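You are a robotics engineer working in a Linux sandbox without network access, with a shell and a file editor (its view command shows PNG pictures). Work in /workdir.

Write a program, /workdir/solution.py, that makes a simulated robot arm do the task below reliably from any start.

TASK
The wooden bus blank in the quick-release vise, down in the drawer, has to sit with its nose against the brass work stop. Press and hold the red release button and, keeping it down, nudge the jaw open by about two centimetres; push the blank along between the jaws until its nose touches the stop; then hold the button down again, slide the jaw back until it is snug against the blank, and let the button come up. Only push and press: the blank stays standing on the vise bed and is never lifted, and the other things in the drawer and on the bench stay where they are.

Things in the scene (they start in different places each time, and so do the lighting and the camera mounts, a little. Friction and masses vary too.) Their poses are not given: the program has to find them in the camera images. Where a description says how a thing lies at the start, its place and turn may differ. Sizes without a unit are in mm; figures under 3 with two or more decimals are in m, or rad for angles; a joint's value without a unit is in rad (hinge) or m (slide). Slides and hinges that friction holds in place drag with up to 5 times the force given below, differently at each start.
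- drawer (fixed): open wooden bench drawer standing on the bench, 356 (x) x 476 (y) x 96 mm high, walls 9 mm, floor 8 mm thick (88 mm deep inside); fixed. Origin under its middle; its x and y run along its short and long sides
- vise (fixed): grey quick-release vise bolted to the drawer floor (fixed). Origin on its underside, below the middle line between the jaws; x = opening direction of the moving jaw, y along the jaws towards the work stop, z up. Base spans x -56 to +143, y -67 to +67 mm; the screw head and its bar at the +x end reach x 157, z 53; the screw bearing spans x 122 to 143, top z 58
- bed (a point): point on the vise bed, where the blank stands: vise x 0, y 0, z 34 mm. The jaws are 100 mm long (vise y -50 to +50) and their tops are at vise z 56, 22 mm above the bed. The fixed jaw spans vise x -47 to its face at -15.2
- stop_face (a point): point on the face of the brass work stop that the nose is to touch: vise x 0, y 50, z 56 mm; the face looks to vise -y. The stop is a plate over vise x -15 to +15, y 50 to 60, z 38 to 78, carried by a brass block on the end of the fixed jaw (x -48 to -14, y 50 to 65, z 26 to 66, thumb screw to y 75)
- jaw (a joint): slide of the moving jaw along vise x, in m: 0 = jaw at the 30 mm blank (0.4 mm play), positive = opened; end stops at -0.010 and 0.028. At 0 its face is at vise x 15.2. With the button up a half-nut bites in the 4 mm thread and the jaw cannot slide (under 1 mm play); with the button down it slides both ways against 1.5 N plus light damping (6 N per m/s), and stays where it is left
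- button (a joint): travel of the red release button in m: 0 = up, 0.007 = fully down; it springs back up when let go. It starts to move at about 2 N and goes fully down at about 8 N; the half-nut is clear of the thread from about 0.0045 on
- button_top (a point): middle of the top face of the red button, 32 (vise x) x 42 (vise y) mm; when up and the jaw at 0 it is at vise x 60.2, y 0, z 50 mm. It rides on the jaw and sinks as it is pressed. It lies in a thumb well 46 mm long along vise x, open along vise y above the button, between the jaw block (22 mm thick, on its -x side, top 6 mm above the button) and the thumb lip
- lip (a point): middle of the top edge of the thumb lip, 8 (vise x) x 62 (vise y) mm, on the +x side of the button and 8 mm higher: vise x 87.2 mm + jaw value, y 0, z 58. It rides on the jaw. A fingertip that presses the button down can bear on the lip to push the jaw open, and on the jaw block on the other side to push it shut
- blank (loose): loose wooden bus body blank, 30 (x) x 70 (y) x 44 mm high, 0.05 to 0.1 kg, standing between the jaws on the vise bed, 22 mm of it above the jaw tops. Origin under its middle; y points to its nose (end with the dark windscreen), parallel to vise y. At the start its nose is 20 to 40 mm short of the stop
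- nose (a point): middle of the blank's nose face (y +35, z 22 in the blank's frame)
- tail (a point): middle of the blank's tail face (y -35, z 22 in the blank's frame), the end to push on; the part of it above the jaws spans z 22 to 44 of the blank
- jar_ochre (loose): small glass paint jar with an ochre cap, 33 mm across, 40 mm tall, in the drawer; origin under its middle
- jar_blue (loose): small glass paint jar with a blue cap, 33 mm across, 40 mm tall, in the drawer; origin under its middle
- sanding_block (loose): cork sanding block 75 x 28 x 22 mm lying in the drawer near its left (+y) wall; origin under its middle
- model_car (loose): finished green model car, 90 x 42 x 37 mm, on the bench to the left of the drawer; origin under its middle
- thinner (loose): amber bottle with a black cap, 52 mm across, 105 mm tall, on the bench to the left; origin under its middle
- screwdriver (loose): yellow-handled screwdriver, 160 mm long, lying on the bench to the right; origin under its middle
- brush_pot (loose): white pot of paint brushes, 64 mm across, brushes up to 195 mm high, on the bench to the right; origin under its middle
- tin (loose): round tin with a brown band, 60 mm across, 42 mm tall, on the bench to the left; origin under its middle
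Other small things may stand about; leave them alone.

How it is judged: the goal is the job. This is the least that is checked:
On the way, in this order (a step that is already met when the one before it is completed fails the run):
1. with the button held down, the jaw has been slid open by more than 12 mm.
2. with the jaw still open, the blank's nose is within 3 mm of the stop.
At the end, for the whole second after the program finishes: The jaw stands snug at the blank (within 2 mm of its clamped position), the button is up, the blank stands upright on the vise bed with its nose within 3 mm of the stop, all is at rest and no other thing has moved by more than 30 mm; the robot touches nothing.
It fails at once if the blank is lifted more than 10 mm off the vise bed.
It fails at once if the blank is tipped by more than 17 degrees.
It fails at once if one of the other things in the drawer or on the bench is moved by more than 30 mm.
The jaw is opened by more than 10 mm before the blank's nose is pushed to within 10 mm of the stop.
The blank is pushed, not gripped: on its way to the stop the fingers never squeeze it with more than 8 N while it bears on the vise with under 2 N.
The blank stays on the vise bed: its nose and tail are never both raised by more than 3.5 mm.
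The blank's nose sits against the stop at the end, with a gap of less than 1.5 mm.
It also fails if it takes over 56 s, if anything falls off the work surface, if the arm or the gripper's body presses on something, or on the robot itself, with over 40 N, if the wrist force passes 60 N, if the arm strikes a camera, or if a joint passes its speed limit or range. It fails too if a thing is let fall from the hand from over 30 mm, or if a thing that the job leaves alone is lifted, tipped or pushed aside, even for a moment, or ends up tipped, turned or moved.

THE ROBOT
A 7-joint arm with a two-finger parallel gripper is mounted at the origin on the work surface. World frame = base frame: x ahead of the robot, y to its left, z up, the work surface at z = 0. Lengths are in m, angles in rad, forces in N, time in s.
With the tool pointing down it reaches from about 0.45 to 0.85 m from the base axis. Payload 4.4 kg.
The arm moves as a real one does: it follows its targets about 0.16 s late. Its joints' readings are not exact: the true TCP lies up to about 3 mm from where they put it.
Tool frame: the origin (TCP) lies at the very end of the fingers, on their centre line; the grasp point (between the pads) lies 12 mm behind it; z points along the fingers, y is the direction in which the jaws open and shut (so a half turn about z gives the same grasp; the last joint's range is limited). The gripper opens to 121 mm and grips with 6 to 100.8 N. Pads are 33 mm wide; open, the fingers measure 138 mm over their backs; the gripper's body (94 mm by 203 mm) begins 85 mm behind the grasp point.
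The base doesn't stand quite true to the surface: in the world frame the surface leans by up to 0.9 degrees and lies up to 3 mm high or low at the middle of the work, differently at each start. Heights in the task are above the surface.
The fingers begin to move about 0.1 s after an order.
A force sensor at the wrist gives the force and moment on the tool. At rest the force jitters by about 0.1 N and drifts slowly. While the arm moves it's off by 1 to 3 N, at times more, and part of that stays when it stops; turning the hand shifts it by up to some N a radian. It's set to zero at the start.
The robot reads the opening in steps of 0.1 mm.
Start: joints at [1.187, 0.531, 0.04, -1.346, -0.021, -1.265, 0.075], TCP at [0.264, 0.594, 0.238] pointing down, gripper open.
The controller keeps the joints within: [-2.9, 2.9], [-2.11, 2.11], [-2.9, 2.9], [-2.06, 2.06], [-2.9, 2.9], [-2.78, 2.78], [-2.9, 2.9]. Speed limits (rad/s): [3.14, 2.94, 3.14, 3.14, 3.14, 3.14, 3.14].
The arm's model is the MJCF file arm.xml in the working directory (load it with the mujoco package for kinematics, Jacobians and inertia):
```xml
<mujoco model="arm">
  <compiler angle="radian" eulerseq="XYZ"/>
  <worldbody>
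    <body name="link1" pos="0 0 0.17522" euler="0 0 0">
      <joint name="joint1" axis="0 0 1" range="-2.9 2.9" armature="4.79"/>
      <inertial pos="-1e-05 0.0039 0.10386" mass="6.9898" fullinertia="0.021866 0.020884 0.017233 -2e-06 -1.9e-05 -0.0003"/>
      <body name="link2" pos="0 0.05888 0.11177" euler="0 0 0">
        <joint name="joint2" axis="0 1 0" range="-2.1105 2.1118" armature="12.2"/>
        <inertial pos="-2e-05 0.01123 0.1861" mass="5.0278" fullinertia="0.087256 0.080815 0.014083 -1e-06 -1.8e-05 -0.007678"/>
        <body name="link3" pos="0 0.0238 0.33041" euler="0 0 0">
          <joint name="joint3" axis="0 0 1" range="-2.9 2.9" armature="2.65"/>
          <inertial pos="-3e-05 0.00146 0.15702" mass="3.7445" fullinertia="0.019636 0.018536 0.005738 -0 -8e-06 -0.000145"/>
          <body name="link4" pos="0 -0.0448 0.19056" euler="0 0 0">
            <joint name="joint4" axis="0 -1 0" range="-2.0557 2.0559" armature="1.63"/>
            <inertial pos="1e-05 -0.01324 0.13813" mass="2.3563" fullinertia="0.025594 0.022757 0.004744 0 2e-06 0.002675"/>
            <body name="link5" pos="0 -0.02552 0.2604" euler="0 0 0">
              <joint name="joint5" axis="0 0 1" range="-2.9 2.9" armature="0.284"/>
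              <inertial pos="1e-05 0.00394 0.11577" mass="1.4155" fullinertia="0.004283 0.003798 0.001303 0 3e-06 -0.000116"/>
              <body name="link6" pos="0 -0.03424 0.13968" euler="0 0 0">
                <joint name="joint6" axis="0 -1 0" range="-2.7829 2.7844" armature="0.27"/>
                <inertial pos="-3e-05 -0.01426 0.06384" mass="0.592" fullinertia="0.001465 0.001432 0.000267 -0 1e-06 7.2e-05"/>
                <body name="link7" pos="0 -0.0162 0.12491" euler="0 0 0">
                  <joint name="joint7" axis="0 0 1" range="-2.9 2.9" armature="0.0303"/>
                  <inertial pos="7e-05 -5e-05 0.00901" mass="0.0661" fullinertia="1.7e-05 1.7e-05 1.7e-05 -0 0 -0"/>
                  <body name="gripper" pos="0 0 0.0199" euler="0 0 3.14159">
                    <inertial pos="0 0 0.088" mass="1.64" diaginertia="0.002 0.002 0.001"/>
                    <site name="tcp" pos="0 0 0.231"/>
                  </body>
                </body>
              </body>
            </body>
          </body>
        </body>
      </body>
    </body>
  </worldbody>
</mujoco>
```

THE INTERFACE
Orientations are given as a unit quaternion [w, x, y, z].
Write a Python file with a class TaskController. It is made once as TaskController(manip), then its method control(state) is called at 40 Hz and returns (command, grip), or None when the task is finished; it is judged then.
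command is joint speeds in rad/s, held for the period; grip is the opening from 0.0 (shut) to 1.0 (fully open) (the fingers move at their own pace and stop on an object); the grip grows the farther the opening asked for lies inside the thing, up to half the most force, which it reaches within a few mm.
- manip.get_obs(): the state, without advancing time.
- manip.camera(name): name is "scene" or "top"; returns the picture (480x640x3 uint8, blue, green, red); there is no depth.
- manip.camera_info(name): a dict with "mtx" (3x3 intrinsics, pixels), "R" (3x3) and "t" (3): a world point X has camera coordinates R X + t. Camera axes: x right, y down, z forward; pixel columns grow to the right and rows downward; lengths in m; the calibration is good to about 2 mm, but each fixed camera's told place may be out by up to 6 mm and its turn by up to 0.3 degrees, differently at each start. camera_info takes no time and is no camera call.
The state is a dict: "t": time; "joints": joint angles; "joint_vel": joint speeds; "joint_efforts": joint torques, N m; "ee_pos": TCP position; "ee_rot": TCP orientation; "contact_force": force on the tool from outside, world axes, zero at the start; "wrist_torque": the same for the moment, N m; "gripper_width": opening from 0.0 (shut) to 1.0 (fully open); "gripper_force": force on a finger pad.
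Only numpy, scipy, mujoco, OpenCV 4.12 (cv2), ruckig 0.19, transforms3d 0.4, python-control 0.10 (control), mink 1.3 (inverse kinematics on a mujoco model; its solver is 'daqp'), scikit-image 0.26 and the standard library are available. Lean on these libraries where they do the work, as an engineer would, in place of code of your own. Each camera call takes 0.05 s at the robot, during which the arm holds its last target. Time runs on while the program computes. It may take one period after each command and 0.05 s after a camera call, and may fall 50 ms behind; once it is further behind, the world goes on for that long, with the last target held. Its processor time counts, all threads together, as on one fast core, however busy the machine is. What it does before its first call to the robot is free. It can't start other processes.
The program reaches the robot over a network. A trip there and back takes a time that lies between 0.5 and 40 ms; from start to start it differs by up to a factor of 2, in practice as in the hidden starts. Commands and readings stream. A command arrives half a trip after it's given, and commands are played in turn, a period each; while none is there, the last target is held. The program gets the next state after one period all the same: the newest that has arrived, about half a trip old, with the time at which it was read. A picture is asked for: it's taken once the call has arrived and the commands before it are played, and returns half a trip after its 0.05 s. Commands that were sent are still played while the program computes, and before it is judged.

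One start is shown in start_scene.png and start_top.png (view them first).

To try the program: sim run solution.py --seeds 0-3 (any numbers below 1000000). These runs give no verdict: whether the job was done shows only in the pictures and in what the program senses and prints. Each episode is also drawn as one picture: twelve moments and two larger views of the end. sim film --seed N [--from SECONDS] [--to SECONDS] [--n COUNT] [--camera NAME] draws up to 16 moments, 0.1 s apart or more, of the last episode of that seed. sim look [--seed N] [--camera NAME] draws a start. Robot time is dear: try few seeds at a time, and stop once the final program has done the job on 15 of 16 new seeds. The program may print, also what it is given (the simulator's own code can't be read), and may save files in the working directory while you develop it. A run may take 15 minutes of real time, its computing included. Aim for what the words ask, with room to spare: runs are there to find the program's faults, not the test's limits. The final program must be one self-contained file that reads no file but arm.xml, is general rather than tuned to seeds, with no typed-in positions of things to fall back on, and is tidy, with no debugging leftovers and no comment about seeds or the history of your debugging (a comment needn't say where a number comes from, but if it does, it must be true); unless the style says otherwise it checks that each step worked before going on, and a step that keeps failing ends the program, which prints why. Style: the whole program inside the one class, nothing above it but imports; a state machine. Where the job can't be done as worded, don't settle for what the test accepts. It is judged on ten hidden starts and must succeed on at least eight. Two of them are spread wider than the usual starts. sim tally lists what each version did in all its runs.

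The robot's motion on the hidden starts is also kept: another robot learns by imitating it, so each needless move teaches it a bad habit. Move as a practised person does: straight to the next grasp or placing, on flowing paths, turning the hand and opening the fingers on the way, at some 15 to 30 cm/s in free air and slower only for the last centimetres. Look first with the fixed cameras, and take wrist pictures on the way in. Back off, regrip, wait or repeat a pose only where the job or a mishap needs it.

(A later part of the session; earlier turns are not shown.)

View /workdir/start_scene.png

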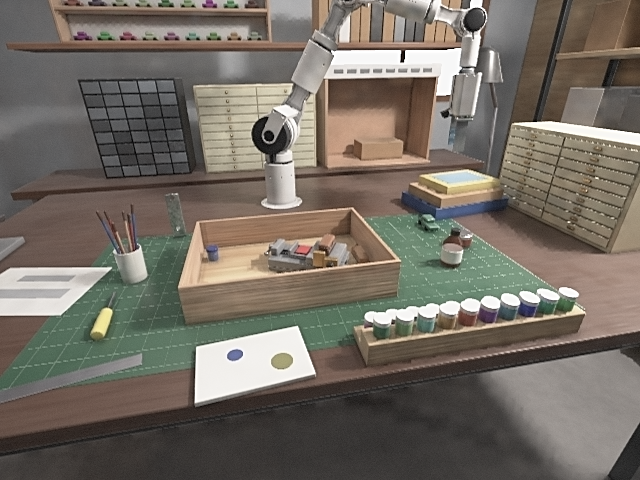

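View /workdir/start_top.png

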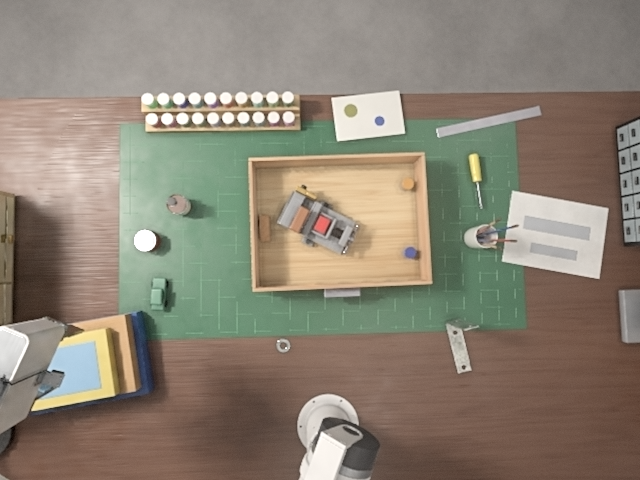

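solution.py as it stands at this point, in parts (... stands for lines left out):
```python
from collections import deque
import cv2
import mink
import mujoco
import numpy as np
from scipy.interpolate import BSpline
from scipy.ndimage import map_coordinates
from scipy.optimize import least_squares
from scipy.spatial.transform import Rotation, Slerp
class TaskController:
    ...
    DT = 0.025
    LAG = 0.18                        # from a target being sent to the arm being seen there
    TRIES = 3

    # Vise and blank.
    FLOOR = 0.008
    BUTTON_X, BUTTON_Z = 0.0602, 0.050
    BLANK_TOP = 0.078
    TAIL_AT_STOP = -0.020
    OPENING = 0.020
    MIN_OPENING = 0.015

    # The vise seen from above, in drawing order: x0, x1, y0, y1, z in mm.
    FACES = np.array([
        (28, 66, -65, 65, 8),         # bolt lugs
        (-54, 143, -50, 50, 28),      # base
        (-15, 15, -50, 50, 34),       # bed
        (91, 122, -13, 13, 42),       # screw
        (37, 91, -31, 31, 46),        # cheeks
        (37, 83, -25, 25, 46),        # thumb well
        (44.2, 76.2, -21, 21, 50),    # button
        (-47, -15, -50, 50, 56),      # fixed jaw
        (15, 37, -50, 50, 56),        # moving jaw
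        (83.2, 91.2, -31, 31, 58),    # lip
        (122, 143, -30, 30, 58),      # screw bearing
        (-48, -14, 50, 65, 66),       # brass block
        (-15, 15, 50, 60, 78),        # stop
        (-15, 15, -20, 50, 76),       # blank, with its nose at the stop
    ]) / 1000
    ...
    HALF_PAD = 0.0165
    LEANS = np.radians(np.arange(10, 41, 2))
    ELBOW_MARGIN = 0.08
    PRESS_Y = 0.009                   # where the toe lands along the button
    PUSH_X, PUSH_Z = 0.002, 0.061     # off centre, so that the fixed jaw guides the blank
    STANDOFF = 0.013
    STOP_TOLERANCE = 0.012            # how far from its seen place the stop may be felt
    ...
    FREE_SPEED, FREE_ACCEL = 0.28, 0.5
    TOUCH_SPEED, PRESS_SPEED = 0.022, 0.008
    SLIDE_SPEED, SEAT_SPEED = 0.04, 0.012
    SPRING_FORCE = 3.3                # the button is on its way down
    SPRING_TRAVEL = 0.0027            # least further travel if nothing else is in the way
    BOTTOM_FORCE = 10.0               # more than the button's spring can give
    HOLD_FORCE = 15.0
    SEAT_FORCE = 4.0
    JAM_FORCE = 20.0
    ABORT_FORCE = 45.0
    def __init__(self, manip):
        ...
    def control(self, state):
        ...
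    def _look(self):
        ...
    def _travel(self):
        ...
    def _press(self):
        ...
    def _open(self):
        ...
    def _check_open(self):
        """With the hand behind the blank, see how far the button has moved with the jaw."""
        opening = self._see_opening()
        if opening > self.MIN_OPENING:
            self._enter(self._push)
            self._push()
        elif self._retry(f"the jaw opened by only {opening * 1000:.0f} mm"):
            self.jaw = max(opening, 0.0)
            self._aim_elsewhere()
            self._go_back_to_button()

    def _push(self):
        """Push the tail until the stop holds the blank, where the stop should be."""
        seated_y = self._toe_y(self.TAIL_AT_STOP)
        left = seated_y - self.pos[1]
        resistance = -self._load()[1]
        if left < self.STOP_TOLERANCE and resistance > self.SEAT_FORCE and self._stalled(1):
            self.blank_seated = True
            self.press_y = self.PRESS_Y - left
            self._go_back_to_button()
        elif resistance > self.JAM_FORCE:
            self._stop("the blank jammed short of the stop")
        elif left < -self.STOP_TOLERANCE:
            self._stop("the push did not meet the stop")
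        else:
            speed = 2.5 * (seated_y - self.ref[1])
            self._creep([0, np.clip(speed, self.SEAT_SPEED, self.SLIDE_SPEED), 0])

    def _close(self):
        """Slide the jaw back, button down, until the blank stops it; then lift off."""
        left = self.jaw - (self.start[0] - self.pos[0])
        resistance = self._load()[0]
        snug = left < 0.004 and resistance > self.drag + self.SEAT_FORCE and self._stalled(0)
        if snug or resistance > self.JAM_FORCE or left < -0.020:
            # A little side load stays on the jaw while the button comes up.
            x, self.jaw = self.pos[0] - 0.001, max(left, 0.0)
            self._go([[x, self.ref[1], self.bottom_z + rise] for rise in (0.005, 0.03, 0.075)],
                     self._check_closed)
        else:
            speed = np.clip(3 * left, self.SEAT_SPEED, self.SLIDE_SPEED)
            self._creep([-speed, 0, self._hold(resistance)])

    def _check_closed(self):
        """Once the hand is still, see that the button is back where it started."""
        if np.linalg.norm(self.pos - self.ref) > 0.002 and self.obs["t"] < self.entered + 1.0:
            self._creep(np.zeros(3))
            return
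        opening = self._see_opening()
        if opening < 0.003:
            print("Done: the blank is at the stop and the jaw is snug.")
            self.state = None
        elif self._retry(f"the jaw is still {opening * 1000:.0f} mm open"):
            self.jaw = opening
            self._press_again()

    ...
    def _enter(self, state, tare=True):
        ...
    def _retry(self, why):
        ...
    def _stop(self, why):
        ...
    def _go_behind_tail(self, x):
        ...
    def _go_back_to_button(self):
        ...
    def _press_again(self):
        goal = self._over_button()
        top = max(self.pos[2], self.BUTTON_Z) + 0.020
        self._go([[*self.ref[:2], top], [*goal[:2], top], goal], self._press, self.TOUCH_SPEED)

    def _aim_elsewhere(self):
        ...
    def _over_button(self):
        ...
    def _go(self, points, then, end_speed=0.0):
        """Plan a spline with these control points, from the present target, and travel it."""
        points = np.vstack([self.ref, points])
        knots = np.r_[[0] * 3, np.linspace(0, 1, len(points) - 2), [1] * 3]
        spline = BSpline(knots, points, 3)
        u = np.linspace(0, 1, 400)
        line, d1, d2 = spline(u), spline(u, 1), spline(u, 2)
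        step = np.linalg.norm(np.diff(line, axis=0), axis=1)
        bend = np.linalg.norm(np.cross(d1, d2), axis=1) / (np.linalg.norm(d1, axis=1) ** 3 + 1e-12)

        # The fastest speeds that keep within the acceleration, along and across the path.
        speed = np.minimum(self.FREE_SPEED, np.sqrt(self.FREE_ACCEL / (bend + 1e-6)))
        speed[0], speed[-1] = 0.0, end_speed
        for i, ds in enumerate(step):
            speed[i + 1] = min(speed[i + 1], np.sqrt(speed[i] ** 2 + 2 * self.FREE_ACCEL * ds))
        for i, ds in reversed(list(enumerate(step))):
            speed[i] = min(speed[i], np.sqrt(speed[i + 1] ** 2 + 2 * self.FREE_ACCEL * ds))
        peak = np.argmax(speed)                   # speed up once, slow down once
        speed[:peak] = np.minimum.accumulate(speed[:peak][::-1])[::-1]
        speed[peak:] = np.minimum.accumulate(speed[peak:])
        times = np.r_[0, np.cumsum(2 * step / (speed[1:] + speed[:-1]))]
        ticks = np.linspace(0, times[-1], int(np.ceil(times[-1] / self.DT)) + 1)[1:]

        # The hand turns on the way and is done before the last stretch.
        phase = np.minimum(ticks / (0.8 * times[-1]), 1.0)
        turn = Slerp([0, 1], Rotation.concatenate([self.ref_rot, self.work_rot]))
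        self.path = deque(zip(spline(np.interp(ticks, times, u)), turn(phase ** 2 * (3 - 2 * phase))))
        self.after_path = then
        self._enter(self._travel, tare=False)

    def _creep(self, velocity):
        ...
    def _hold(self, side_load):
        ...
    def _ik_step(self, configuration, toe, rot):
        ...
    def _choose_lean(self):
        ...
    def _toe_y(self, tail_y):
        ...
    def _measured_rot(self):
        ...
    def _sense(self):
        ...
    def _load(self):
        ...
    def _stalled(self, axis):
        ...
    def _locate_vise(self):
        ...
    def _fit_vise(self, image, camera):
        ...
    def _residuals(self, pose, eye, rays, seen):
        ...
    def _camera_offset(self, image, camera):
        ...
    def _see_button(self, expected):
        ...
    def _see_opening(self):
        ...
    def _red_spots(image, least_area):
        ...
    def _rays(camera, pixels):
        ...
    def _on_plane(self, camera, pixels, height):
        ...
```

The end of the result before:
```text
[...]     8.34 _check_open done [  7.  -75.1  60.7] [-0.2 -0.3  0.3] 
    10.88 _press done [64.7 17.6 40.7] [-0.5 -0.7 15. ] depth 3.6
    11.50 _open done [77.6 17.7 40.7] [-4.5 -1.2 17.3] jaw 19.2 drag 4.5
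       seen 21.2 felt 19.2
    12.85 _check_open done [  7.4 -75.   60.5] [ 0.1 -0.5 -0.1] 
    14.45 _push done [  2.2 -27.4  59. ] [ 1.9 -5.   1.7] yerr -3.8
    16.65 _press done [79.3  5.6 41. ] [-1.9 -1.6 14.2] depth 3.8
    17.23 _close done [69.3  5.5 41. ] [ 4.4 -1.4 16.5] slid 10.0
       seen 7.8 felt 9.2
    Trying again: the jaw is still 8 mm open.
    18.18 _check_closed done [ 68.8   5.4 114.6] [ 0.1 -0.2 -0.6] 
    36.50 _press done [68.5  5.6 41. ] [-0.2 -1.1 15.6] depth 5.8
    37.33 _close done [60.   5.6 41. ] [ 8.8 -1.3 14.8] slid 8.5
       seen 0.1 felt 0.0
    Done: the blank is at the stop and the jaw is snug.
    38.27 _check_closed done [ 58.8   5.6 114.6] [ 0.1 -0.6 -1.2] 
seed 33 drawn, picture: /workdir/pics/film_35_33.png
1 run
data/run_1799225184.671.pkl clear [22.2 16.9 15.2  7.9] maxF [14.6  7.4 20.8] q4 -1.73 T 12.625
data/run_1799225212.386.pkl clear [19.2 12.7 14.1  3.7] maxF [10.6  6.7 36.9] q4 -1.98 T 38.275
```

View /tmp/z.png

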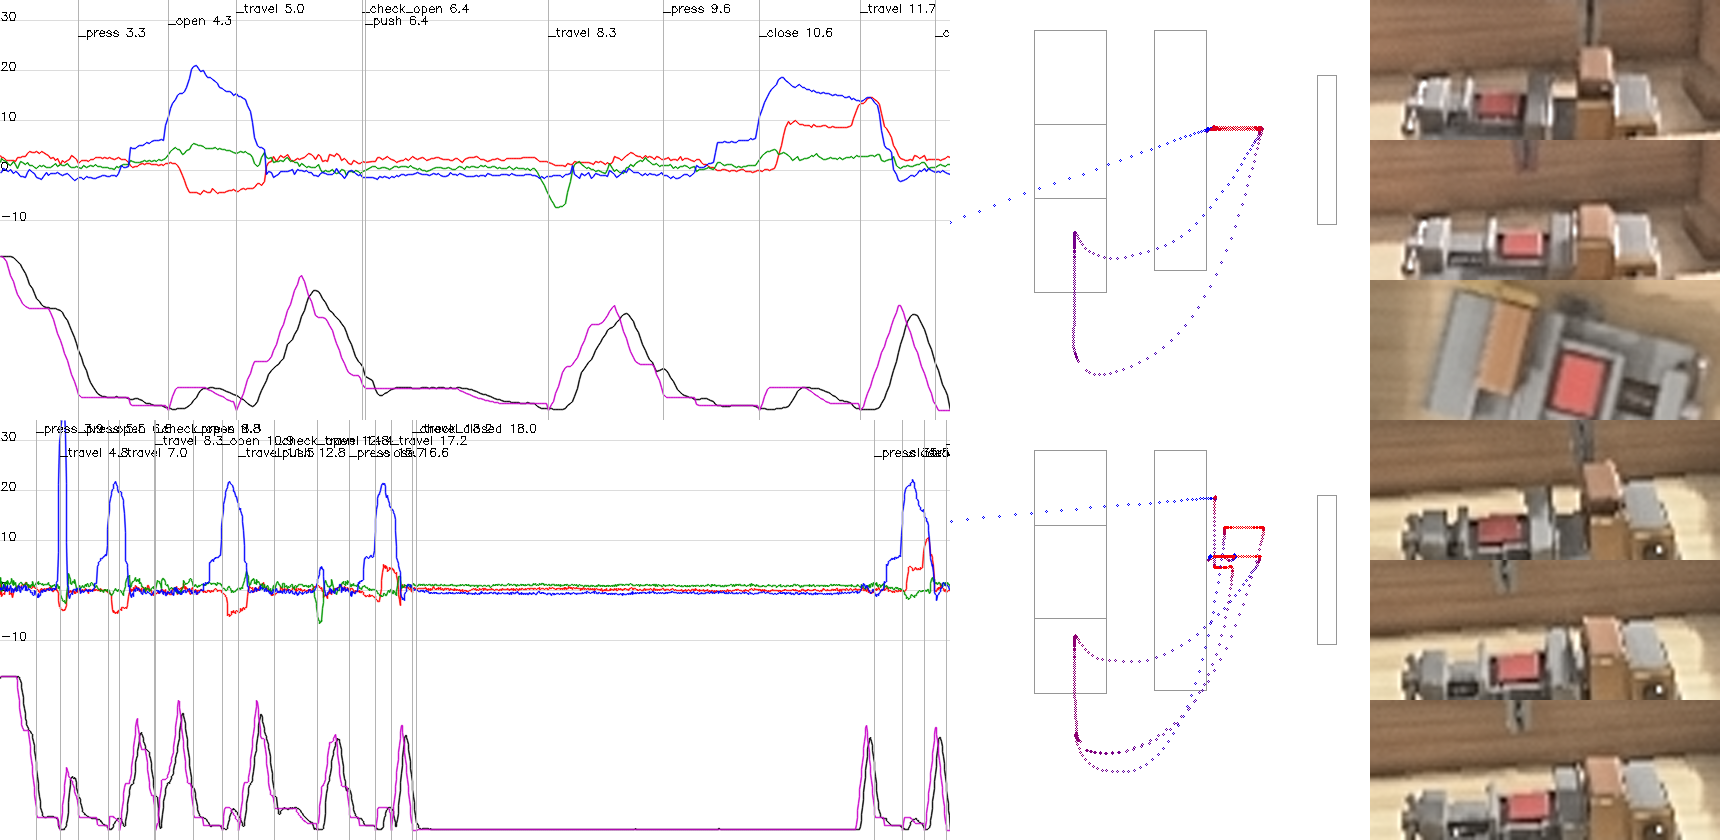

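```bash
cd /workdir; python - <<'E'
s=open('solution.py').read()
def R(a,b):
    global s
    assert s.count(a)==1,a
    s=s.replace(a,b)
R("top = max(self.pos[2], self.BUTTON_Z) + 0.020","top = self.BUTTON_Z + 0.025")
R("speed = np.minimum(self.FREE_SPEED, np.sqrt(self.FREE_ACCEL / (bend + 1e-6)))","speed = np.clip(np.sqrt(self.FREE_ACCEL / (bend + 1e-6)), self.SLIDE_SPEED, self.FREE_SPEED)")
R("MIN_OPENING = 0.015","MIN_OPENING = 0.014")
R('''            self._enter(self._push)
''','''            print(f"The jaw is open by {opening * 1000:.1f} mm.")
            self._enter(self._push)
''')
R('''            self.blank_seated = True
''','''            print(f"The stop holds the blank, {abs(left) * 1000:.1f} mm from where it was seen.")
            self.blank_seated = True
''')
R('''        left = self.jaw - (self.start[0] - self.pos[0])
''','''        slid = self.start[0] - self.pos[0]
        left = self.jaw - slid
''')
R('''            # A little side load''','''            print(f"The jaw slid back {slid * 1000:.1f} mm and bears {resistance:.0f} N.")
            # A little side load''')
R('''print("Done: the blank is at the stop and the jaw is snug.")''','''print(f"Done: the jaw is back, {abs(opening) * 1000:.1f} mm from where it started.")''')
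open('solution.py','w').write(s)
E
python - <<'E'
import pickle,glob,numpy as np
from solution import TaskController
d=pickle.load(open(sorted(glob.glob('data/cap*'))[0],'rb'))
class M:
    camera=staticmethod(lambda n:d[n]);camera_info=staticmethod(lambda n:d[n+'_info'])
c=TaskController(M());c.control(d['st']);c.ref_rot=c.work_rot
for ref,b in(([.068,.009,.118],.043),([.0602,.009,.118],.043),([.0602,.009,.041],None),([.0602,.03,.041],None)):
    c.ref=np.array(ref);c.bottom_z=b;c._press_again();print(len(c.path)/40)
E
cat solution.py; awk 'length>100' solution.py
```

```bash
cd /workdir; sim run solution.py --seeds 1000-1003
```

```text
0.7
0.7
0.525
0.775
from collections import deque

import cv2
import mink
import mujoco
import numpy as np
from scipy.interpolate import BSpline
from scipy.ndimage import map_coordinates
from scipy.optimize import least_squares
from scipy.spatial.transform import Rotation, Slerp


class TaskController:
    """Open the quick-release vise, push the blank up to the stop, close the vise.

    The shut fingers serve as one fingertip. The hand leans a little towards the
    stop, which brings the blank's tail within reach and keeps the fingertip clear
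    of the cheeks beside the button. Positions are those of the fingertip's lowest
    edge, the "toe", in the vise frame. Units are m, s, rad and N.

    States: look > travel > press > open > travel > check_open > push
                 > travel > press > close > travel > check_closed
    """

    DT = 0.025
    LAG = 0.18                        # from a target being sent to the arm being seen there
    TRIES = 3

    # Vise and blank.
    FLOOR = 0.008
    BUTTON_X, BUTTON_Z = 0.0602, 0.050
    BLANK_TOP = 0.078
    TAIL_AT_STOP = -0.020
    OPENING = 0.020
    MIN_OPENING = 0.014

    # The vise seen from above, in drawing order: x0, x1, y0, y1, z in mm.
    FACES = np.array([
        (28, 66, -65, 65, 8),         # bolt lugs
        (-54, 143, -50, 50, 28),      # base
        (-15, 15, -50, 50, 34),       # bed
        (91, 122, -13, 13, 42),       # screw
        (37, 91, -31, 31, 46),        # cheeks
        (37, 83, -25, 25, 46),        # thumb well
        (44.2, 76.2, -21, 21, 50),    # button
        (-47, -15, -50, 50, 56),      # fixed jaw
        (15, 37, -50, 50, 56),        # moving jaw
        (83.2, 91.2, -31, 31, 58),    # lip
        (122, 143, -30, 30, 58),      # screw bearing
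        (-48, -14, 50, 65, 66),       # brass block
        (-15, 15, 50, 60, 78),        # stop
        (-15, 15, -20, 50, 76),       # blank, with its nose at the stop
    ]) / 1000

    # Hand.
    HALF_PAD = 0.0165
    LEANS = np.radians(np.arange(10, 41, 2))
    ELBOW_MARGIN = 0.08
    PRESS_Y = 0.009                   # where the toe lands along the button
    PUSH_X, PUSH_Z = 0.002, 0.061     # off centre, so that the fixed jaw guides the blank
    STANDOFF = 0.013
    STOP_TOLERANCE = 0.012            # how far from its seen place the stop may be felt

    # Speeds and forces.
    FREE_SPEED, FREE_ACCEL = 0.28, 0.5
    TOUCH_SPEED, PRESS_SPEED = 0.022, 0.008
    SLIDE_SPEED, SEAT_SPEED = 0.04, 0.012
    SPRING_FORCE = 3.3                # the button is on its way down
    SPRING_TRAVEL = 0.0027            # least further travel if nothing else is in the way
    BOTTOM_FORCE = 10.0               # more than the button's spring can give
    HOLD_FORCE = 15.0
    SEAT_FORCE = 4.0
    JAM_FORCE = 20.0
    ABORT_FORCE = 45.0

    def __init__(self, manip):
        self.manip = manip
        self.model = mujoco.MjModel.from_xml_path("arm.xml")
        self.target = mink.Configuration(self.model)
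        self.hand_task = mink.FrameTask("tcp", "site", 1.0, 1.0)
        elbow_up = mink.PostureTask(self.model, cost=[0, 0, 0.01, 0, 0, 0, 0])
        elbow_up.set_target(np.zeros(7))
        self.tasks = [self.hand_task, elbow_up]
        self.limits = [
            mink.ConfigurationLimit(self.model, min_distance_from_limits=0.02),
            mink.VelocityLimit(self.model, {f"joint{i}": 1.5 for i in range(1, 8)}),
        ]
        self.state = self._look
        self.origin = None
        self.history = deque(maxlen=4)
        self.failures = {}
        self.jaw = 0.0
        self.drag = 0.0
        self.blank_seated = False
        self.press_y = self.PRESS_Y
        self.bottom_z = None

    def control(self, state):
        self.obs = state
        if self.origin is not None:
            self._sense()
            if np.linalg.norm(self.force) > self.ABORT_FORCE:
                self._stop("unexpected force on the hand")
        if self.state is not None:
            self.state()
        if self.state is None:
            return None
        if self.origin is None:
            return np.zeros(7), 0.0
        return self._ik_step(self.target, self.ref, self.ref_rot), 0.0

    # ------------------------------------------------------------------ states

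    def _look(self):
        """Find the vise, choose the hand's lean and set off for the button."""
        if not self._locate_vise():
            self._retry("the vise was not found in the pictures")
            return
        self.target.update(self.obs["joints"])
        if not self._choose_lean():
            self._stop("the vise is out of reach")
            return
        self._sense()
        self.ref, self.vel = self.pos.copy(), np.zeros(3)
        self.ref_rot = self._measured_rot()

        # Sweep round the base, well above the bench, and curve down into the drawer.
        goal = self._over_button()
        a, b = self.frame.apply([self.pos, goal])[:, :2] + self.origin[:2]
        middle = (a + b) / np.linalg.norm(a + b) * np.linalg.norm([a, b], axis=1).mean()
        via = self.frame.inv().apply([*middle, 0.22] - self.origin)
        self._go([via, goal + [0, 0, 0.13], goal + [0, 0, 0.05], goal],
                 self._press, self.TOUCH_SPEED)

    def _travel(self):
        """Play the planned path, then hand over to the state that follows it."""
        point, self.ref_rot = self.path.popleft()
        self.vel, self.ref = (point - self.ref) / self.DT, point
        if not self.path:
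            self._enter(self.after_path)

    def _press(self):
        """Press down until the button bottoms, and check that it gave way like one."""
        load = self._load()[2]
        if load < self.SPRING_FORCE:
            self.spring_z = self.pos[2]
        if load > self.BOTTOM_FORCE and self._stalled(2):
            self.vel[:] = 0
            if self.spring_z - self.pos[2] > self.SPRING_TRAVEL:
                self.bottom_z = self.pos[2]
                self._enter(self._close if self.blank_seated else self._open, tare=False)
            elif self._retry("the fingertip met something hard beside the button"):
                self._aim_elsewhere()
                self._press_again()
        elif self.pos[2] < self.BUTTON_Z - 0.020:
            self._stop("no button under the fingertip")
        else:
            near_bottom = self.bottom_z is not None and self.ref[2] < self.bottom_z + 0.003
            slow = near_bottom or load > self.SPRING_FORCE
            self._creep([0, 0, -(self.PRESS_SPEED if slow else self.TOUCH_SPEED)])

    def _open(self):
        """Draw the jaw open with the button held down."""
        coast = self.LAG * self.vel[0]
        opening = self.jaw + self.pos[0] + coast - self.start[0]
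        left = self.OPENING - opening
        resistance = -self._load()[0]
        if left < 0.001 or resistance > self.JAM_FORCE:
            self.drag = resistance if left < 0.001 else self.drag
            self.jaw = opening
            self._go_behind_tail(self.pos[0] + coast)
        else:
            self._creep([min(self.SLIDE_SPEED, 0.010 + 4 * left), 0, self._hold(resistance)])

    def _check_open(self):
        """With the hand behind the blank, see how far the button has moved with the jaw."""
        opening = self._see_opening()
        if opening > self.MIN_OPENING:
            print(f"The jaw is open by {opening * 1000:.1f} mm.")
            self._enter(self._push)
            self._push()
        elif self._retry(f"the jaw opened by only {opening * 1000:.0f} mm"):
            self.jaw = max(opening, 0.0)
            self._aim_elsewhere()
            self._go_back_to_button()

    def _push(self):
        """Push the tail until the stop holds the blank, where the stop should be."""
        seated_y = self._toe_y(self.TAIL_AT_STOP)
        left = seated_y - self.pos[1]
        resistance = -self._load()[1]
        if left < self.STOP_TOLERANCE and resistance > self.SEAT_FORCE and self._stalled(1):
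            print(f"The stop holds the blank, {abs(left) * 1000:.1f} mm from where it was seen.")
            self.blank_seated = True
            self.press_y = self.PRESS_Y - left
            self._go_back_to_button()
        elif resistance > self.JAM_FORCE:
            self._stop("the blank jammed short of the stop")
        elif left < -self.STOP_TOLERANCE:
            self._stop("the push did not meet the stop")
        else:
            speed = 2.5 * (seated_y - self.ref[1])
            self._creep([0, np.clip(speed, self.SEAT_SPEED, self.SLIDE_SPEED), 0])

    def _close(self):
        """Slide the jaw back, button down, until the blank stops it; then lift off."""
        slid = self.start[0] - self.pos[0]
        left = self.jaw - slid
        resistance = self._load()[0]
        snug = left < 0.004 and resistance > self.drag + self.SEAT_FORCE and self._stalled(0)
        if snug or resistance > self.JAM_FORCE or left < -0.020:
            print(f"The jaw slid back {slid * 1000:.1f} mm and bears {resistance:.0f} N.")
            # A little side load stays on the jaw while the button comes up.
            x, self.jaw = self.pos[0] - 0.001, max(left, 0.0)
            self._go([[x, self.ref[1], self.bottom_z + rise] for rise in (0.005, 0.03, 0.075)],
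                     self._check_closed)
        else:
            speed = np.clip(3 * left, self.SEAT_SPEED, self.SLIDE_SPEED)
            self._creep([-speed, 0, self._hold(resistance)])

    def _check_closed(self):
        """Once the hand is still, see that the button is back where it started."""
        if np.linalg.norm(self.pos - self.ref) > 0.002 and self.obs["t"] < self.entered + 1.0:
            self._creep(np.zeros(3))
            return
        opening = self._see_opening()
        if opening < 0.003:
            print(f"Done: the jaw is back, {abs(opening) * 1000:.1f} mm from where it started.")
            self.state = None
        elif self._retry(f"the jaw is still {opening * 1000:.0f} mm open"):
            self.jaw = opening
            self._press_again()

    # ------------------------------------------------------------- transitions

    def _enter(self, state, tare=True):
        self.state, self.start, self.entered = state, self.pos.copy(), self.obs["t"]
        self.spring_z = self.pos[2]
        if tare:
            self.zero = np.mean([force for _, _, force in self.history], axis=0)

    def _retry(self, why):
        """Count a failure of the present state; True if it may be tried again."""
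        name = self.state.__name__
        self.failures[name] = self.failures.get(name, 0) + 1
        if self.failures[name] >= self.TRIES:
            self._stop(why)
            return False
        print(f"Trying again: {why}.")
        return True

    def _stop(self, why):
        print(f"Stopped: {why}.")
        self.state = None

    def _go_behind_tail(self, x):
        """Lift off the button at x and swing round the blank's corner, above the jaws."""
        y = self.ref[1]
        z = self.bottom_z + 0.007 - self.BUTTON_Z + self.PUSH_Z
        behind = self._toe_y(self.TAIL_AT_STOP - self.gap) - self.STANDOFF
        self._go([[x, y, z - 0.008], [x, y, z + 0.012], [0.055, behind - 0.008, z + 0.010],
                  [self.PUSH_X, behind - 0.016, z], [self.PUSH_X, behind, z]],
                 self._check_open, self.SLIDE_SPEED)

    def _go_back_to_button(self):
        """Leave the tail and swing back round the blank's corner onto the button."""
        x, y, z = self.pos
        goal = self._over_button()
        self._go([[x, y - 0.016, z], [0.05, y - 0.016, z + 0.014],
                  goal + [0, 0, 0.028], goal + [0, 0, 0.008], goal],
                 self._press, self.TOUCH_SPEED)

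    def _press_again(self):
        goal = self._over_button()
        top = self.BUTTON_Z + 0.025
        self._go([[*self.ref[:2], top], [*goal[:2], top], goal], self._press, self.TOUCH_SPEED)

    def _aim_elsewhere(self):
        """After a press that did not free the jaw, try the other half of the button."""
        self.press_y = self.PRESS_Y + (-0.008 if self.press_y >= self.PRESS_Y else 0.008)

    def _over_button(self):
        """Where the slow descent begins: lower once the button's height has been felt."""
        z = self.BUTTON_Z + 0.007 if self.bottom_z is None else self.bottom_z + 0.010
        return np.array([self.BUTTON_X + self.jaw, self.press_y, z])

    # ------------------------------------------------------------------ motion

    def _go(self, points, then, end_speed=0.0):
        """Plan a spline with these control points, from the present target, and travel it."""
        points = np.vstack([self.ref, points])
        knots = np.r_[[0] * 3, np.linspace(0, 1, len(points) - 2), [1] * 3]
        spline = BSpline(knots, points, 3)
        u = np.linspace(0, 1, 400)
        line, d1, d2 = spline(u), spline(u, 1), spline(u, 2)
        step = np.linalg.norm(np.diff(line, axis=0), axis=1)
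        bend = np.linalg.norm(np.cross(d1, d2), axis=1) / (np.linalg.norm(d1, axis=1) ** 3 + 1e-12)

        # The fastest speeds that keep within the acceleration, along and across the path.
        speed = np.clip(np.sqrt(self.FREE_ACCEL / (bend + 1e-6)), self.SLIDE_SPEED, self.FREE_SPEED)
        speed[0], speed[-1] = 0.0, end_speed
        for i, ds in enumerate(step):
            speed[i + 1] = min(speed[i + 1], np.sqrt(speed[i] ** 2 + 2 * self.FREE_ACCEL * ds))
        for i, ds in reversed(list(enumerate(step))):
            speed[i] = min(speed[i], np.sqrt(speed[i + 1] ** 2 + 2 * self.FREE_ACCEL * ds))
        peak = np.argmax(speed)                   # speed up once, slow down once
        speed[:peak] = np.minimum.accumulate(speed[:peak][::-1])[::-1]
        speed[peak:] = np.minimum.accumulate(speed[peak:])
        times = np.r_[0, np.cumsum(2 * step / (speed[1:] + speed[:-1]))]
        ticks = np.linspace(0, times[-1], int(np.ceil(times[-1] / self.DT)) + 1)[1:]

        # The hand turns on the way and is done before the last stretch.
        phase = np.minimum(ticks / (0.8 * times[-1]), 1.0)
        turn = Slerp([0, 1], Rotation.concatenate([self.ref_rot, self.work_rot]))
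        self.path = deque(zip(spline(np.interp(ticks, times, u)), turn(phase ** 2 * (3 - 2 * phase))))
        self.after_path = then
        self._enter(self._travel, tare=False)

    def _creep(self, velocity):
        """Move the target on at this velocity, reached without a jolt."""
        most = self.FREE_ACCEL * self.DT
        self.vel = self.vel + np.clip(velocity - self.vel, -most, most)
        self.ref = self.ref + self.vel * self.DT

    def _hold(self, side_load):
        """Vertical speed that keeps the button down, firmly enough for the tip not to slip."""
        wanted = np.clip(2.2 * side_load, self.HOLD_FORCE, 25.0)
        return np.clip(0.0004 * (self._load()[2] - wanted), -0.005, 0.005)

    def _ik_step(self, configuration, toe, rot):
        """Advance a configuration one period towards a hand pose; return the joint speeds."""
        tcp = self.origin + self.frame.apply(toe) - rot.apply([self.HALF_PAD, 0, 0])
        self.hand_task.set_target(mink.SE3(np.r_[rot.as_quat(scalar_first=True), tcp]))
        speeds = mink.solve_ik(configuration, self.tasks, self.DT, "daqp", 1e-6, limits=self.limits)
        configuration.integrate_inplace(speeds, self.DT)
        return speeds

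    def _choose_lean(self):
        """Take the least lean at which the elbow has room with the hand behind the tail."""
        trial = mink.Configuration(self.model, self.target.q)
        down = Rotation.from_matrix([[0, 1, 0], [1, 0, 0], [0, 0, -1]])
        for self.lean in self.LEANS:
            self.work_rot = self.frame * Rotation.from_euler("x", -self.lean) * down
            behind = self._toe_y(self.TAIL_AT_STOP - self.gap) - self.STANDOFF - 0.010
            for _ in range(80):
                speeds = self._ik_step(trial, [0.02, behind, self.PUSH_Z], self.work_rot)
                if np.abs(speeds).max() < 0.05:
                    break
            if abs(trial.q[3]) < self.model.jnt_range[3, 1] - self.ELBOW_MARGIN:
                return True
        return np.linalg.norm(self.hand_task.compute_error(trial)) < 0.002

    def _toe_y(self, tail_y):
        """Where the toe is when the leaning finger touches the top edge of the tail."""
        return tail_y - (self.BLANK_TOP - self.PUSH_Z) * np.tan(self.lean)

    # ------------------------------------------------------------------- touch

    def _measured_rot(self):
        return Rotation.from_quat(self.obs["ee_rot"], scalar_first=True)

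    def _sense(self):
        toe = self.obs["ee_pos"] + self._measured_rot().apply([self.HALF_PAD, 0, 0])
        self.pos, self.force = self.frame.inv().apply([toe - self.origin, self.obs["contact_force"]])
        self.history.append((self.obs["t"], self.pos, self.force))

    def _load(self):
        """Force on the fingertip since the last tare, in vise axes."""
        return self.force - self.zero

    def _stalled(self, axis):
        (t0, p0, _), (t1, p1, _) = self.history[-3], self.history[-1]
        return abs(p1[axis] - p0[axis]) < 0.005 * (t1 - t0)

    # ------------------------------------------------------------------ vision

    def _locate_vise(self):
        """Set the vise frame and the blank's gap to the stop from the fixed cameras."""
        image, camera = self.manip.camera("top"), self.manip.camera_info("top")
        fit = self._fit_vise(image, camera)
        if fit is None:
            return False
        x, y, yaw, self.gap = fit
        button = np.r_[[x, y] - self._camera_offset(image, camera), self.FLOOR + self.BUTTON_Z]
        self.button_at_start = self._see_button(button)
        self.frame = Rotation.from_euler("z", yaw)
        self.origin = button - self.frame.apply([self.BUTTON_X, 0, self.BUTTON_Z])
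        return True

    def _fit_vise(self, image, camera):
        """Fit the vise's faces to the top picture: button x and y, vise yaw, nose gap."""
        colours = cv2.cvtColor(image, cv2.COLOR_BGR2LAB) * np.array([0.4, 1, 1])
        height = self.FLOOR + self.BUTTON_Z
        best = (np.inf, None, None)
        for centre in self._red_spots(image, 60):
            button = self._on_plane(camera, centre, height)
            rows, cols = np.ogrid[:image.shape[0], :image.shape[1]]
            near = np.argwhere(np.hypot(cols - centre[0], rows - centre[1]) < 46)[:, ::-1]
            sparse = near[(near % 2 == 0).all(axis=1)]
            seen = colours[sparse[:, 1], sparse[:, 0]]
            eye, rays = self._rays(camera, sparse)
            for yaw in np.radians(np.arange(-180, 180, 8)):
                pose = np.array([*button[:2], yaw, 0.03])
                misfit = np.mean(self._residuals(pose, eye, rays, seen) ** 2) / seen.var(axis=0).mean()
                if misfit < best[0]:
                    best = (misfit, pose, near)
        _, pose, near = best
        if pose is None:
            return None

        local = self._on_plane(camera, near, height) - [*pose[:2], 0]
        local = Rotation.from_euler("z", -pose[2]).apply(local) + [self.BUTTON_X, 0, 0]
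        near = near[(local[:, 0] > -0.06) & (local[:, 0] < 0.145) & (np.abs(local[:, 1]) < 0.072)]
        seen = colours[near[:, 1], near[:, 0]]
        fit = least_squares(self._residuals, pose, args=(*self._rays(camera, near), seen),
                            x_scale=[0.001, 0.001, 0.01, 0.002], loss="soft_l1", f_scale=6,
                            xtol=1e-4, ftol=1e-4, max_nfev=20)
        misfit = np.mean(fit.fun ** 2) / seen.var(axis=0).mean()
        return fit.x if misfit < 0.5 and 0 < fit.x[3] < 0.07 else None

    def _residuals(self, pose, eye, rays, seen):
        """Draw the faces at this pose, each in the colour that fits best, less the picture."""
        faces = self.FACES.copy()
        faces[-1, 2:4] -= pose[3]
        x0, x1, y0, y1, z = faces.T[:, :, None]
        cos, sin = np.cos(pose[2]), np.sin(pose[2])
        axes = np.array([[cos, -sin], [sin, cos]])
        eye_xy, slopes = (eye[:2] - pose[:2]) @ axes + [self.BUTTON_X, 0], rays[:, :2] @ axes
        drop = z + self.FLOOR - eye[2]
        x, y = eye_xy[0] + drop * slopes[:, 0], eye_xy[1] + drop * slopes[:, 1]
        blur = 0.004
        cover = (np.clip(np.minimum(x - x0, x1 - x) / blur + 0.5, 0, 1)
                 * np.clip(np.minimum(y - y0, y1 - y) / blur + 0.5, 0, 1))
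        cover = np.vstack([np.ones(len(rays)), cover])
        cover[:-1] *= np.cumprod(1 - cover[::-1], axis=0)[::-1][1:]
        paints = np.linalg.solve(cover @ cover.T + 1e-3 * np.eye(len(cover)), cover @ seen)
        return (cover.T @ paints - seen).ravel()

    def _camera_offset(self, image, camera):
        """The top camera's error: where it shows the centre of the robot's round foot."""
        white = cv2.GaussianBlur(image.min(axis=2).astype(np.float32), (0, 0), 0.6)
        angles = np.radians(np.arange(-85, 115, 3))
        spokes = np.c_[np.cos(angles), np.sin(angles)]
        radii = np.arange(0.068, 0.110, 0.0005)
        centre = np.zeros(2)
        for _ in range(2):
            flat = centre + radii[None, :, None] * spokes[:, None]
            points = np.dstack([flat, np.full(flat.shape[:2], 0.008)])
            u, v, w = np.moveaxis((points @ camera["R"].T + camera["t"]) @ camera["mtx"].T, -1, 0)
            profile = map_coordinates(white, [v / w, u / w], order=1)
            rim = centre + radii[2 + np.argmax(profile[:, :-4] - profile[:, 4:], axis=1), None] * spokes
            circle = least_squares(lambda p: np.linalg.norm(rim - p[:2], axis=1) - p[2],
                                   [*centre, radii.mean()], loss="cauchy", f_scale=0.001)
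            centre = circle.x[:2]
        if np.median(np.abs(circle.fun)) > 0.0015 or np.linalg.norm(centre) > 0.02:
            print("The robot's foot is unclear; the top camera is used as calibrated.")
            return np.zeros(2)
        return centre

    def _see_button(self, expected):
        """Where the scene camera shows the button, if it is near the expected place."""
        image, camera = self.manip.camera("scene"), self.manip.camera_info("scene")
        spots = [self._on_plane(camera, centre, expected[2]) for centre in self._red_spots(image, 15)]
        spots = [spot for spot in spots if np.linalg.norm(spot - expected) < 0.05]
        return min(spots, key=lambda spot: np.linalg.norm(spot - expected), default=None)

    def _see_opening(self):
        """The jaw's opening, from the button's shift in the scene picture; as felt if hidden."""
        button = None
        if self.button_at_start is not None:
            button = self._see_button(self.button_at_start + self.frame.apply([self.jaw / 2, 0, 0]))
        if button is None:
            print("The scene camera cannot see the button; going by touch.")
            return self.jaw
        return self.frame.inv().apply(button - self.button_at_start)[0]

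    @staticmethod
    def _red_spots(image, least_area):
        """Pixel centres of the red patches that are small enough to be the button."""
        blue, green, red = np.moveaxis(image.astype(np.float32) + 8, -1, 0)
        mask = (red - 2 * green + blue) / (red + green + blue) > 0.12
        _, _, stats, centres = cv2.connectedComponentsWithStats(mask.astype(np.uint8))
        area = stats[:, cv2.CC_STAT_AREA]
        return centres[(area >= least_area) & (area < 450)]

    @staticmethod
    def _rays(camera, pixels):
        """The camera's place, and the rays through these pixels, scaled to unit height."""
        pixels = np.asarray(pixels, float)
        rays = np.insert(pixels, 2, 1.0, axis=-1) @ np.linalg.inv(camera["mtx"]).T @ camera["R"]
        return -camera["R"].T @ camera["t"], rays / rays[..., 2:]

    def _on_plane(self, camera, pixels, height):
        eye, rays = self._rays(camera, pixels)
        return eye + (height - eye[2]) * rays
        self.path = deque(zip(spline(np.interp(ticks, times, u)), turn(phase ** 2 * (3 - 2 * phase))))
        self.pos, self.force = self.frame.inv().apply([toe - self.origin, self.obs["contact_force"]])
                misfit = np.mean(self._residuals(pose, eye, rays, seen) ** 2) / seen.var(axis=0).mean()
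            rim = centre + radii[2 + np.argmax(profile[:, :-4] - profile[:, 4:], axis=1), None] * spokes
        spots = [self._on_plane(camera, centre, expected[2]) for centre in self._red_spots(image, 15)]
```

```text
seed 1000: ran (13.97 s, 0.18 s of it while the program computed)
  peaks (forces smoothed over 0.04 s; joint_speed as a share of its limit): {'wrist_N': 23.28, 'joint_speed': 0.17}
  printed:
    The jaw is open by 18.4 mm.
    The stop holds the blank, 1.5 mm from where it was seen.
    The jaw slid back 20.0 mm and bears 11 N.
    Done: the jaw is back, 0.3 mm from where it started.
seed 1001: ran (14.97 s, 0.19 s of it while the program computed)
  peaks (forces smoothed over 0.04 s; joint_speed as a share of its limit): {'wrist_N': 24.57, 'joint_speed': 0.17}
  printed:
    The jaw is open by 20.9 mm.
    The stop holds the blank, 0.7 mm from where it was seen.
    The jaw slid back 20.2 mm and bears 10 N.
    Done: the jaw is back, 0.9 mm from where it started.
seed 1002: ran (13.8 s, 0.19 s of it while the program computed)
  peaks (forces smoothed over 0.04 s; joint_speed as a share of its limit): {'wrist_N': 26.56, 'joint_speed': 0.18}
  printed:
    The jaw is open by 19.7 mm.
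    The stop holds the blank, 1.5 mm from where it was seen.
    The jaw slid back 19.9 mm and bears 10 N.
    Done: the jaw is back, 0.3 mm from where it started.
seed 1003: ran (14.36 s, 0.2 s of it while the program computed)
  peaks (forces smoothed over 0.04 s; joint_speed as a share of its limit): {'wrist_N': 22.42, 'joint_speed': 0.17}
  printed:
    The jaw is open by 19.2 mm.
    The stop holds the blank, 0.3 mm from where it was seen.
    The jaw slid back 20.2 mm and bears 9 N.
    Done: the jaw is back, 0.5 mm from where it started.
seed 1000 drawn, picture: /workdir/pics/film_39_1000.png
seed 1001 drawn, picture: /workdir/pics/film_39_1001.png
seed 1002 drawn, picture: /workdir/pics/film_39_1002.png
seed 1003 drawn, picture: /workdir/pics/film_39_1003.png
4 run
```

View /workdir/pics/film_39_1001.png

```bash
cd /workdir; python - <<'E'
import pickle,glob,numpy as np
from solution import TaskController
m=[]
for f in sorted(glob.glob('data/cap*')):
    d=pickle.load(open(f,'rb'))
    class M:
        camera=staticmethod(lambda n:d[n]);camera_info=staticmethod(lambda n:d[n+'_info'])
    c=TaskController(M());c.control(d['st']);P=np.array([p for p,r in c.path]);r=np.linalg.norm(P[:,:2]-P[-1,:2],axis=1)
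    m.append([P[r>k,2].min() for k in(.002,.01,.025,.08,.15)])
print('lowest toe height while further than 2/10/25/80/150 mm from the landing point',np.min(m,0).round(3))
E
```

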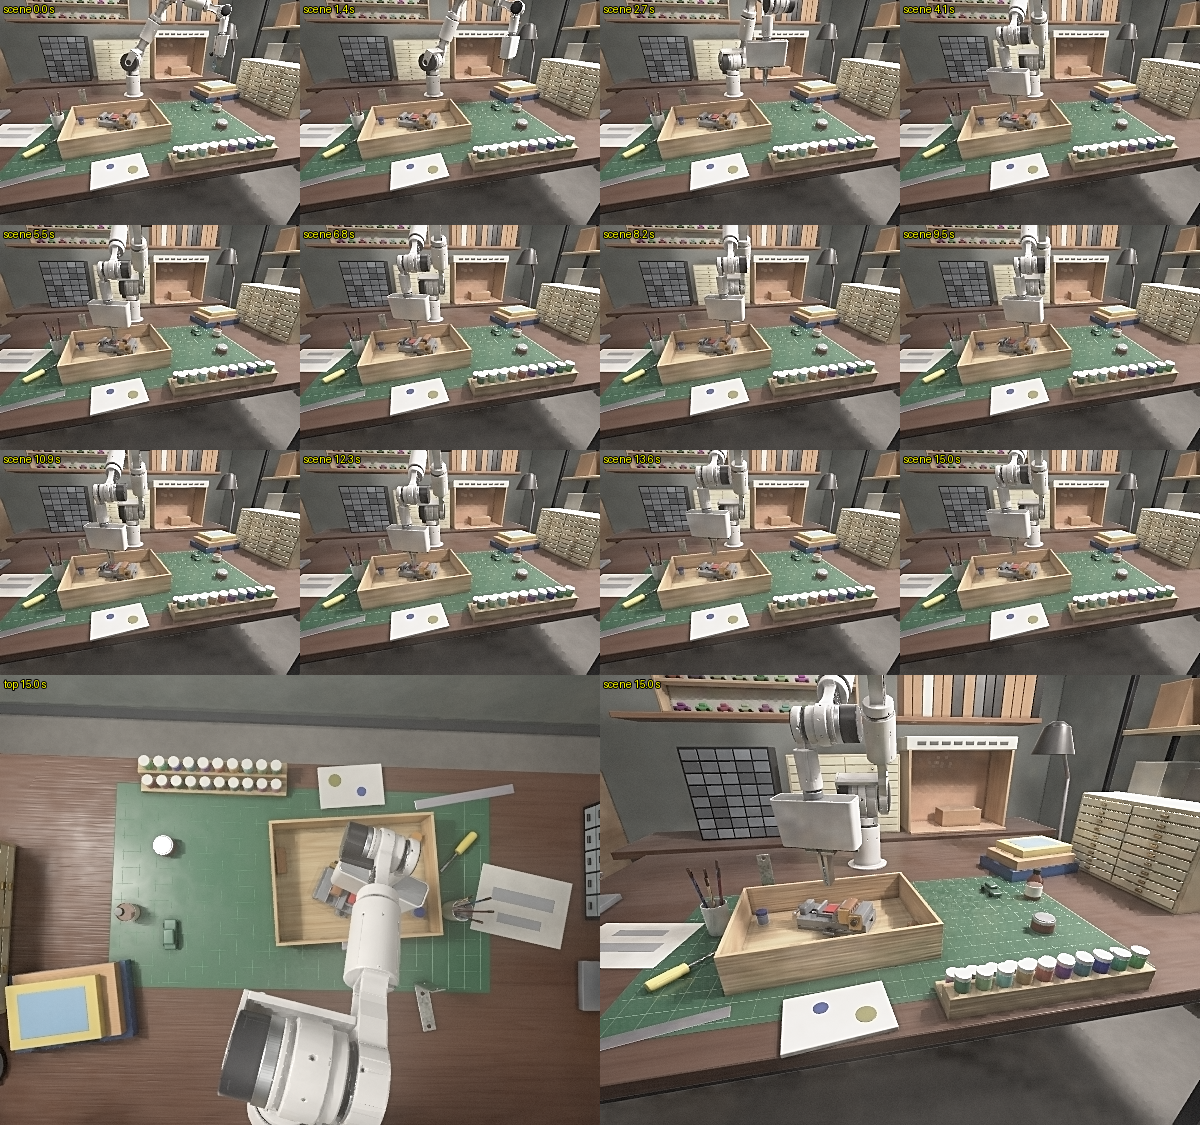

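```text
lowest toe height while further than 2/10/25/80/150 mm from the landing point [0.095 0.12  0.138 0.166 0.182]
```

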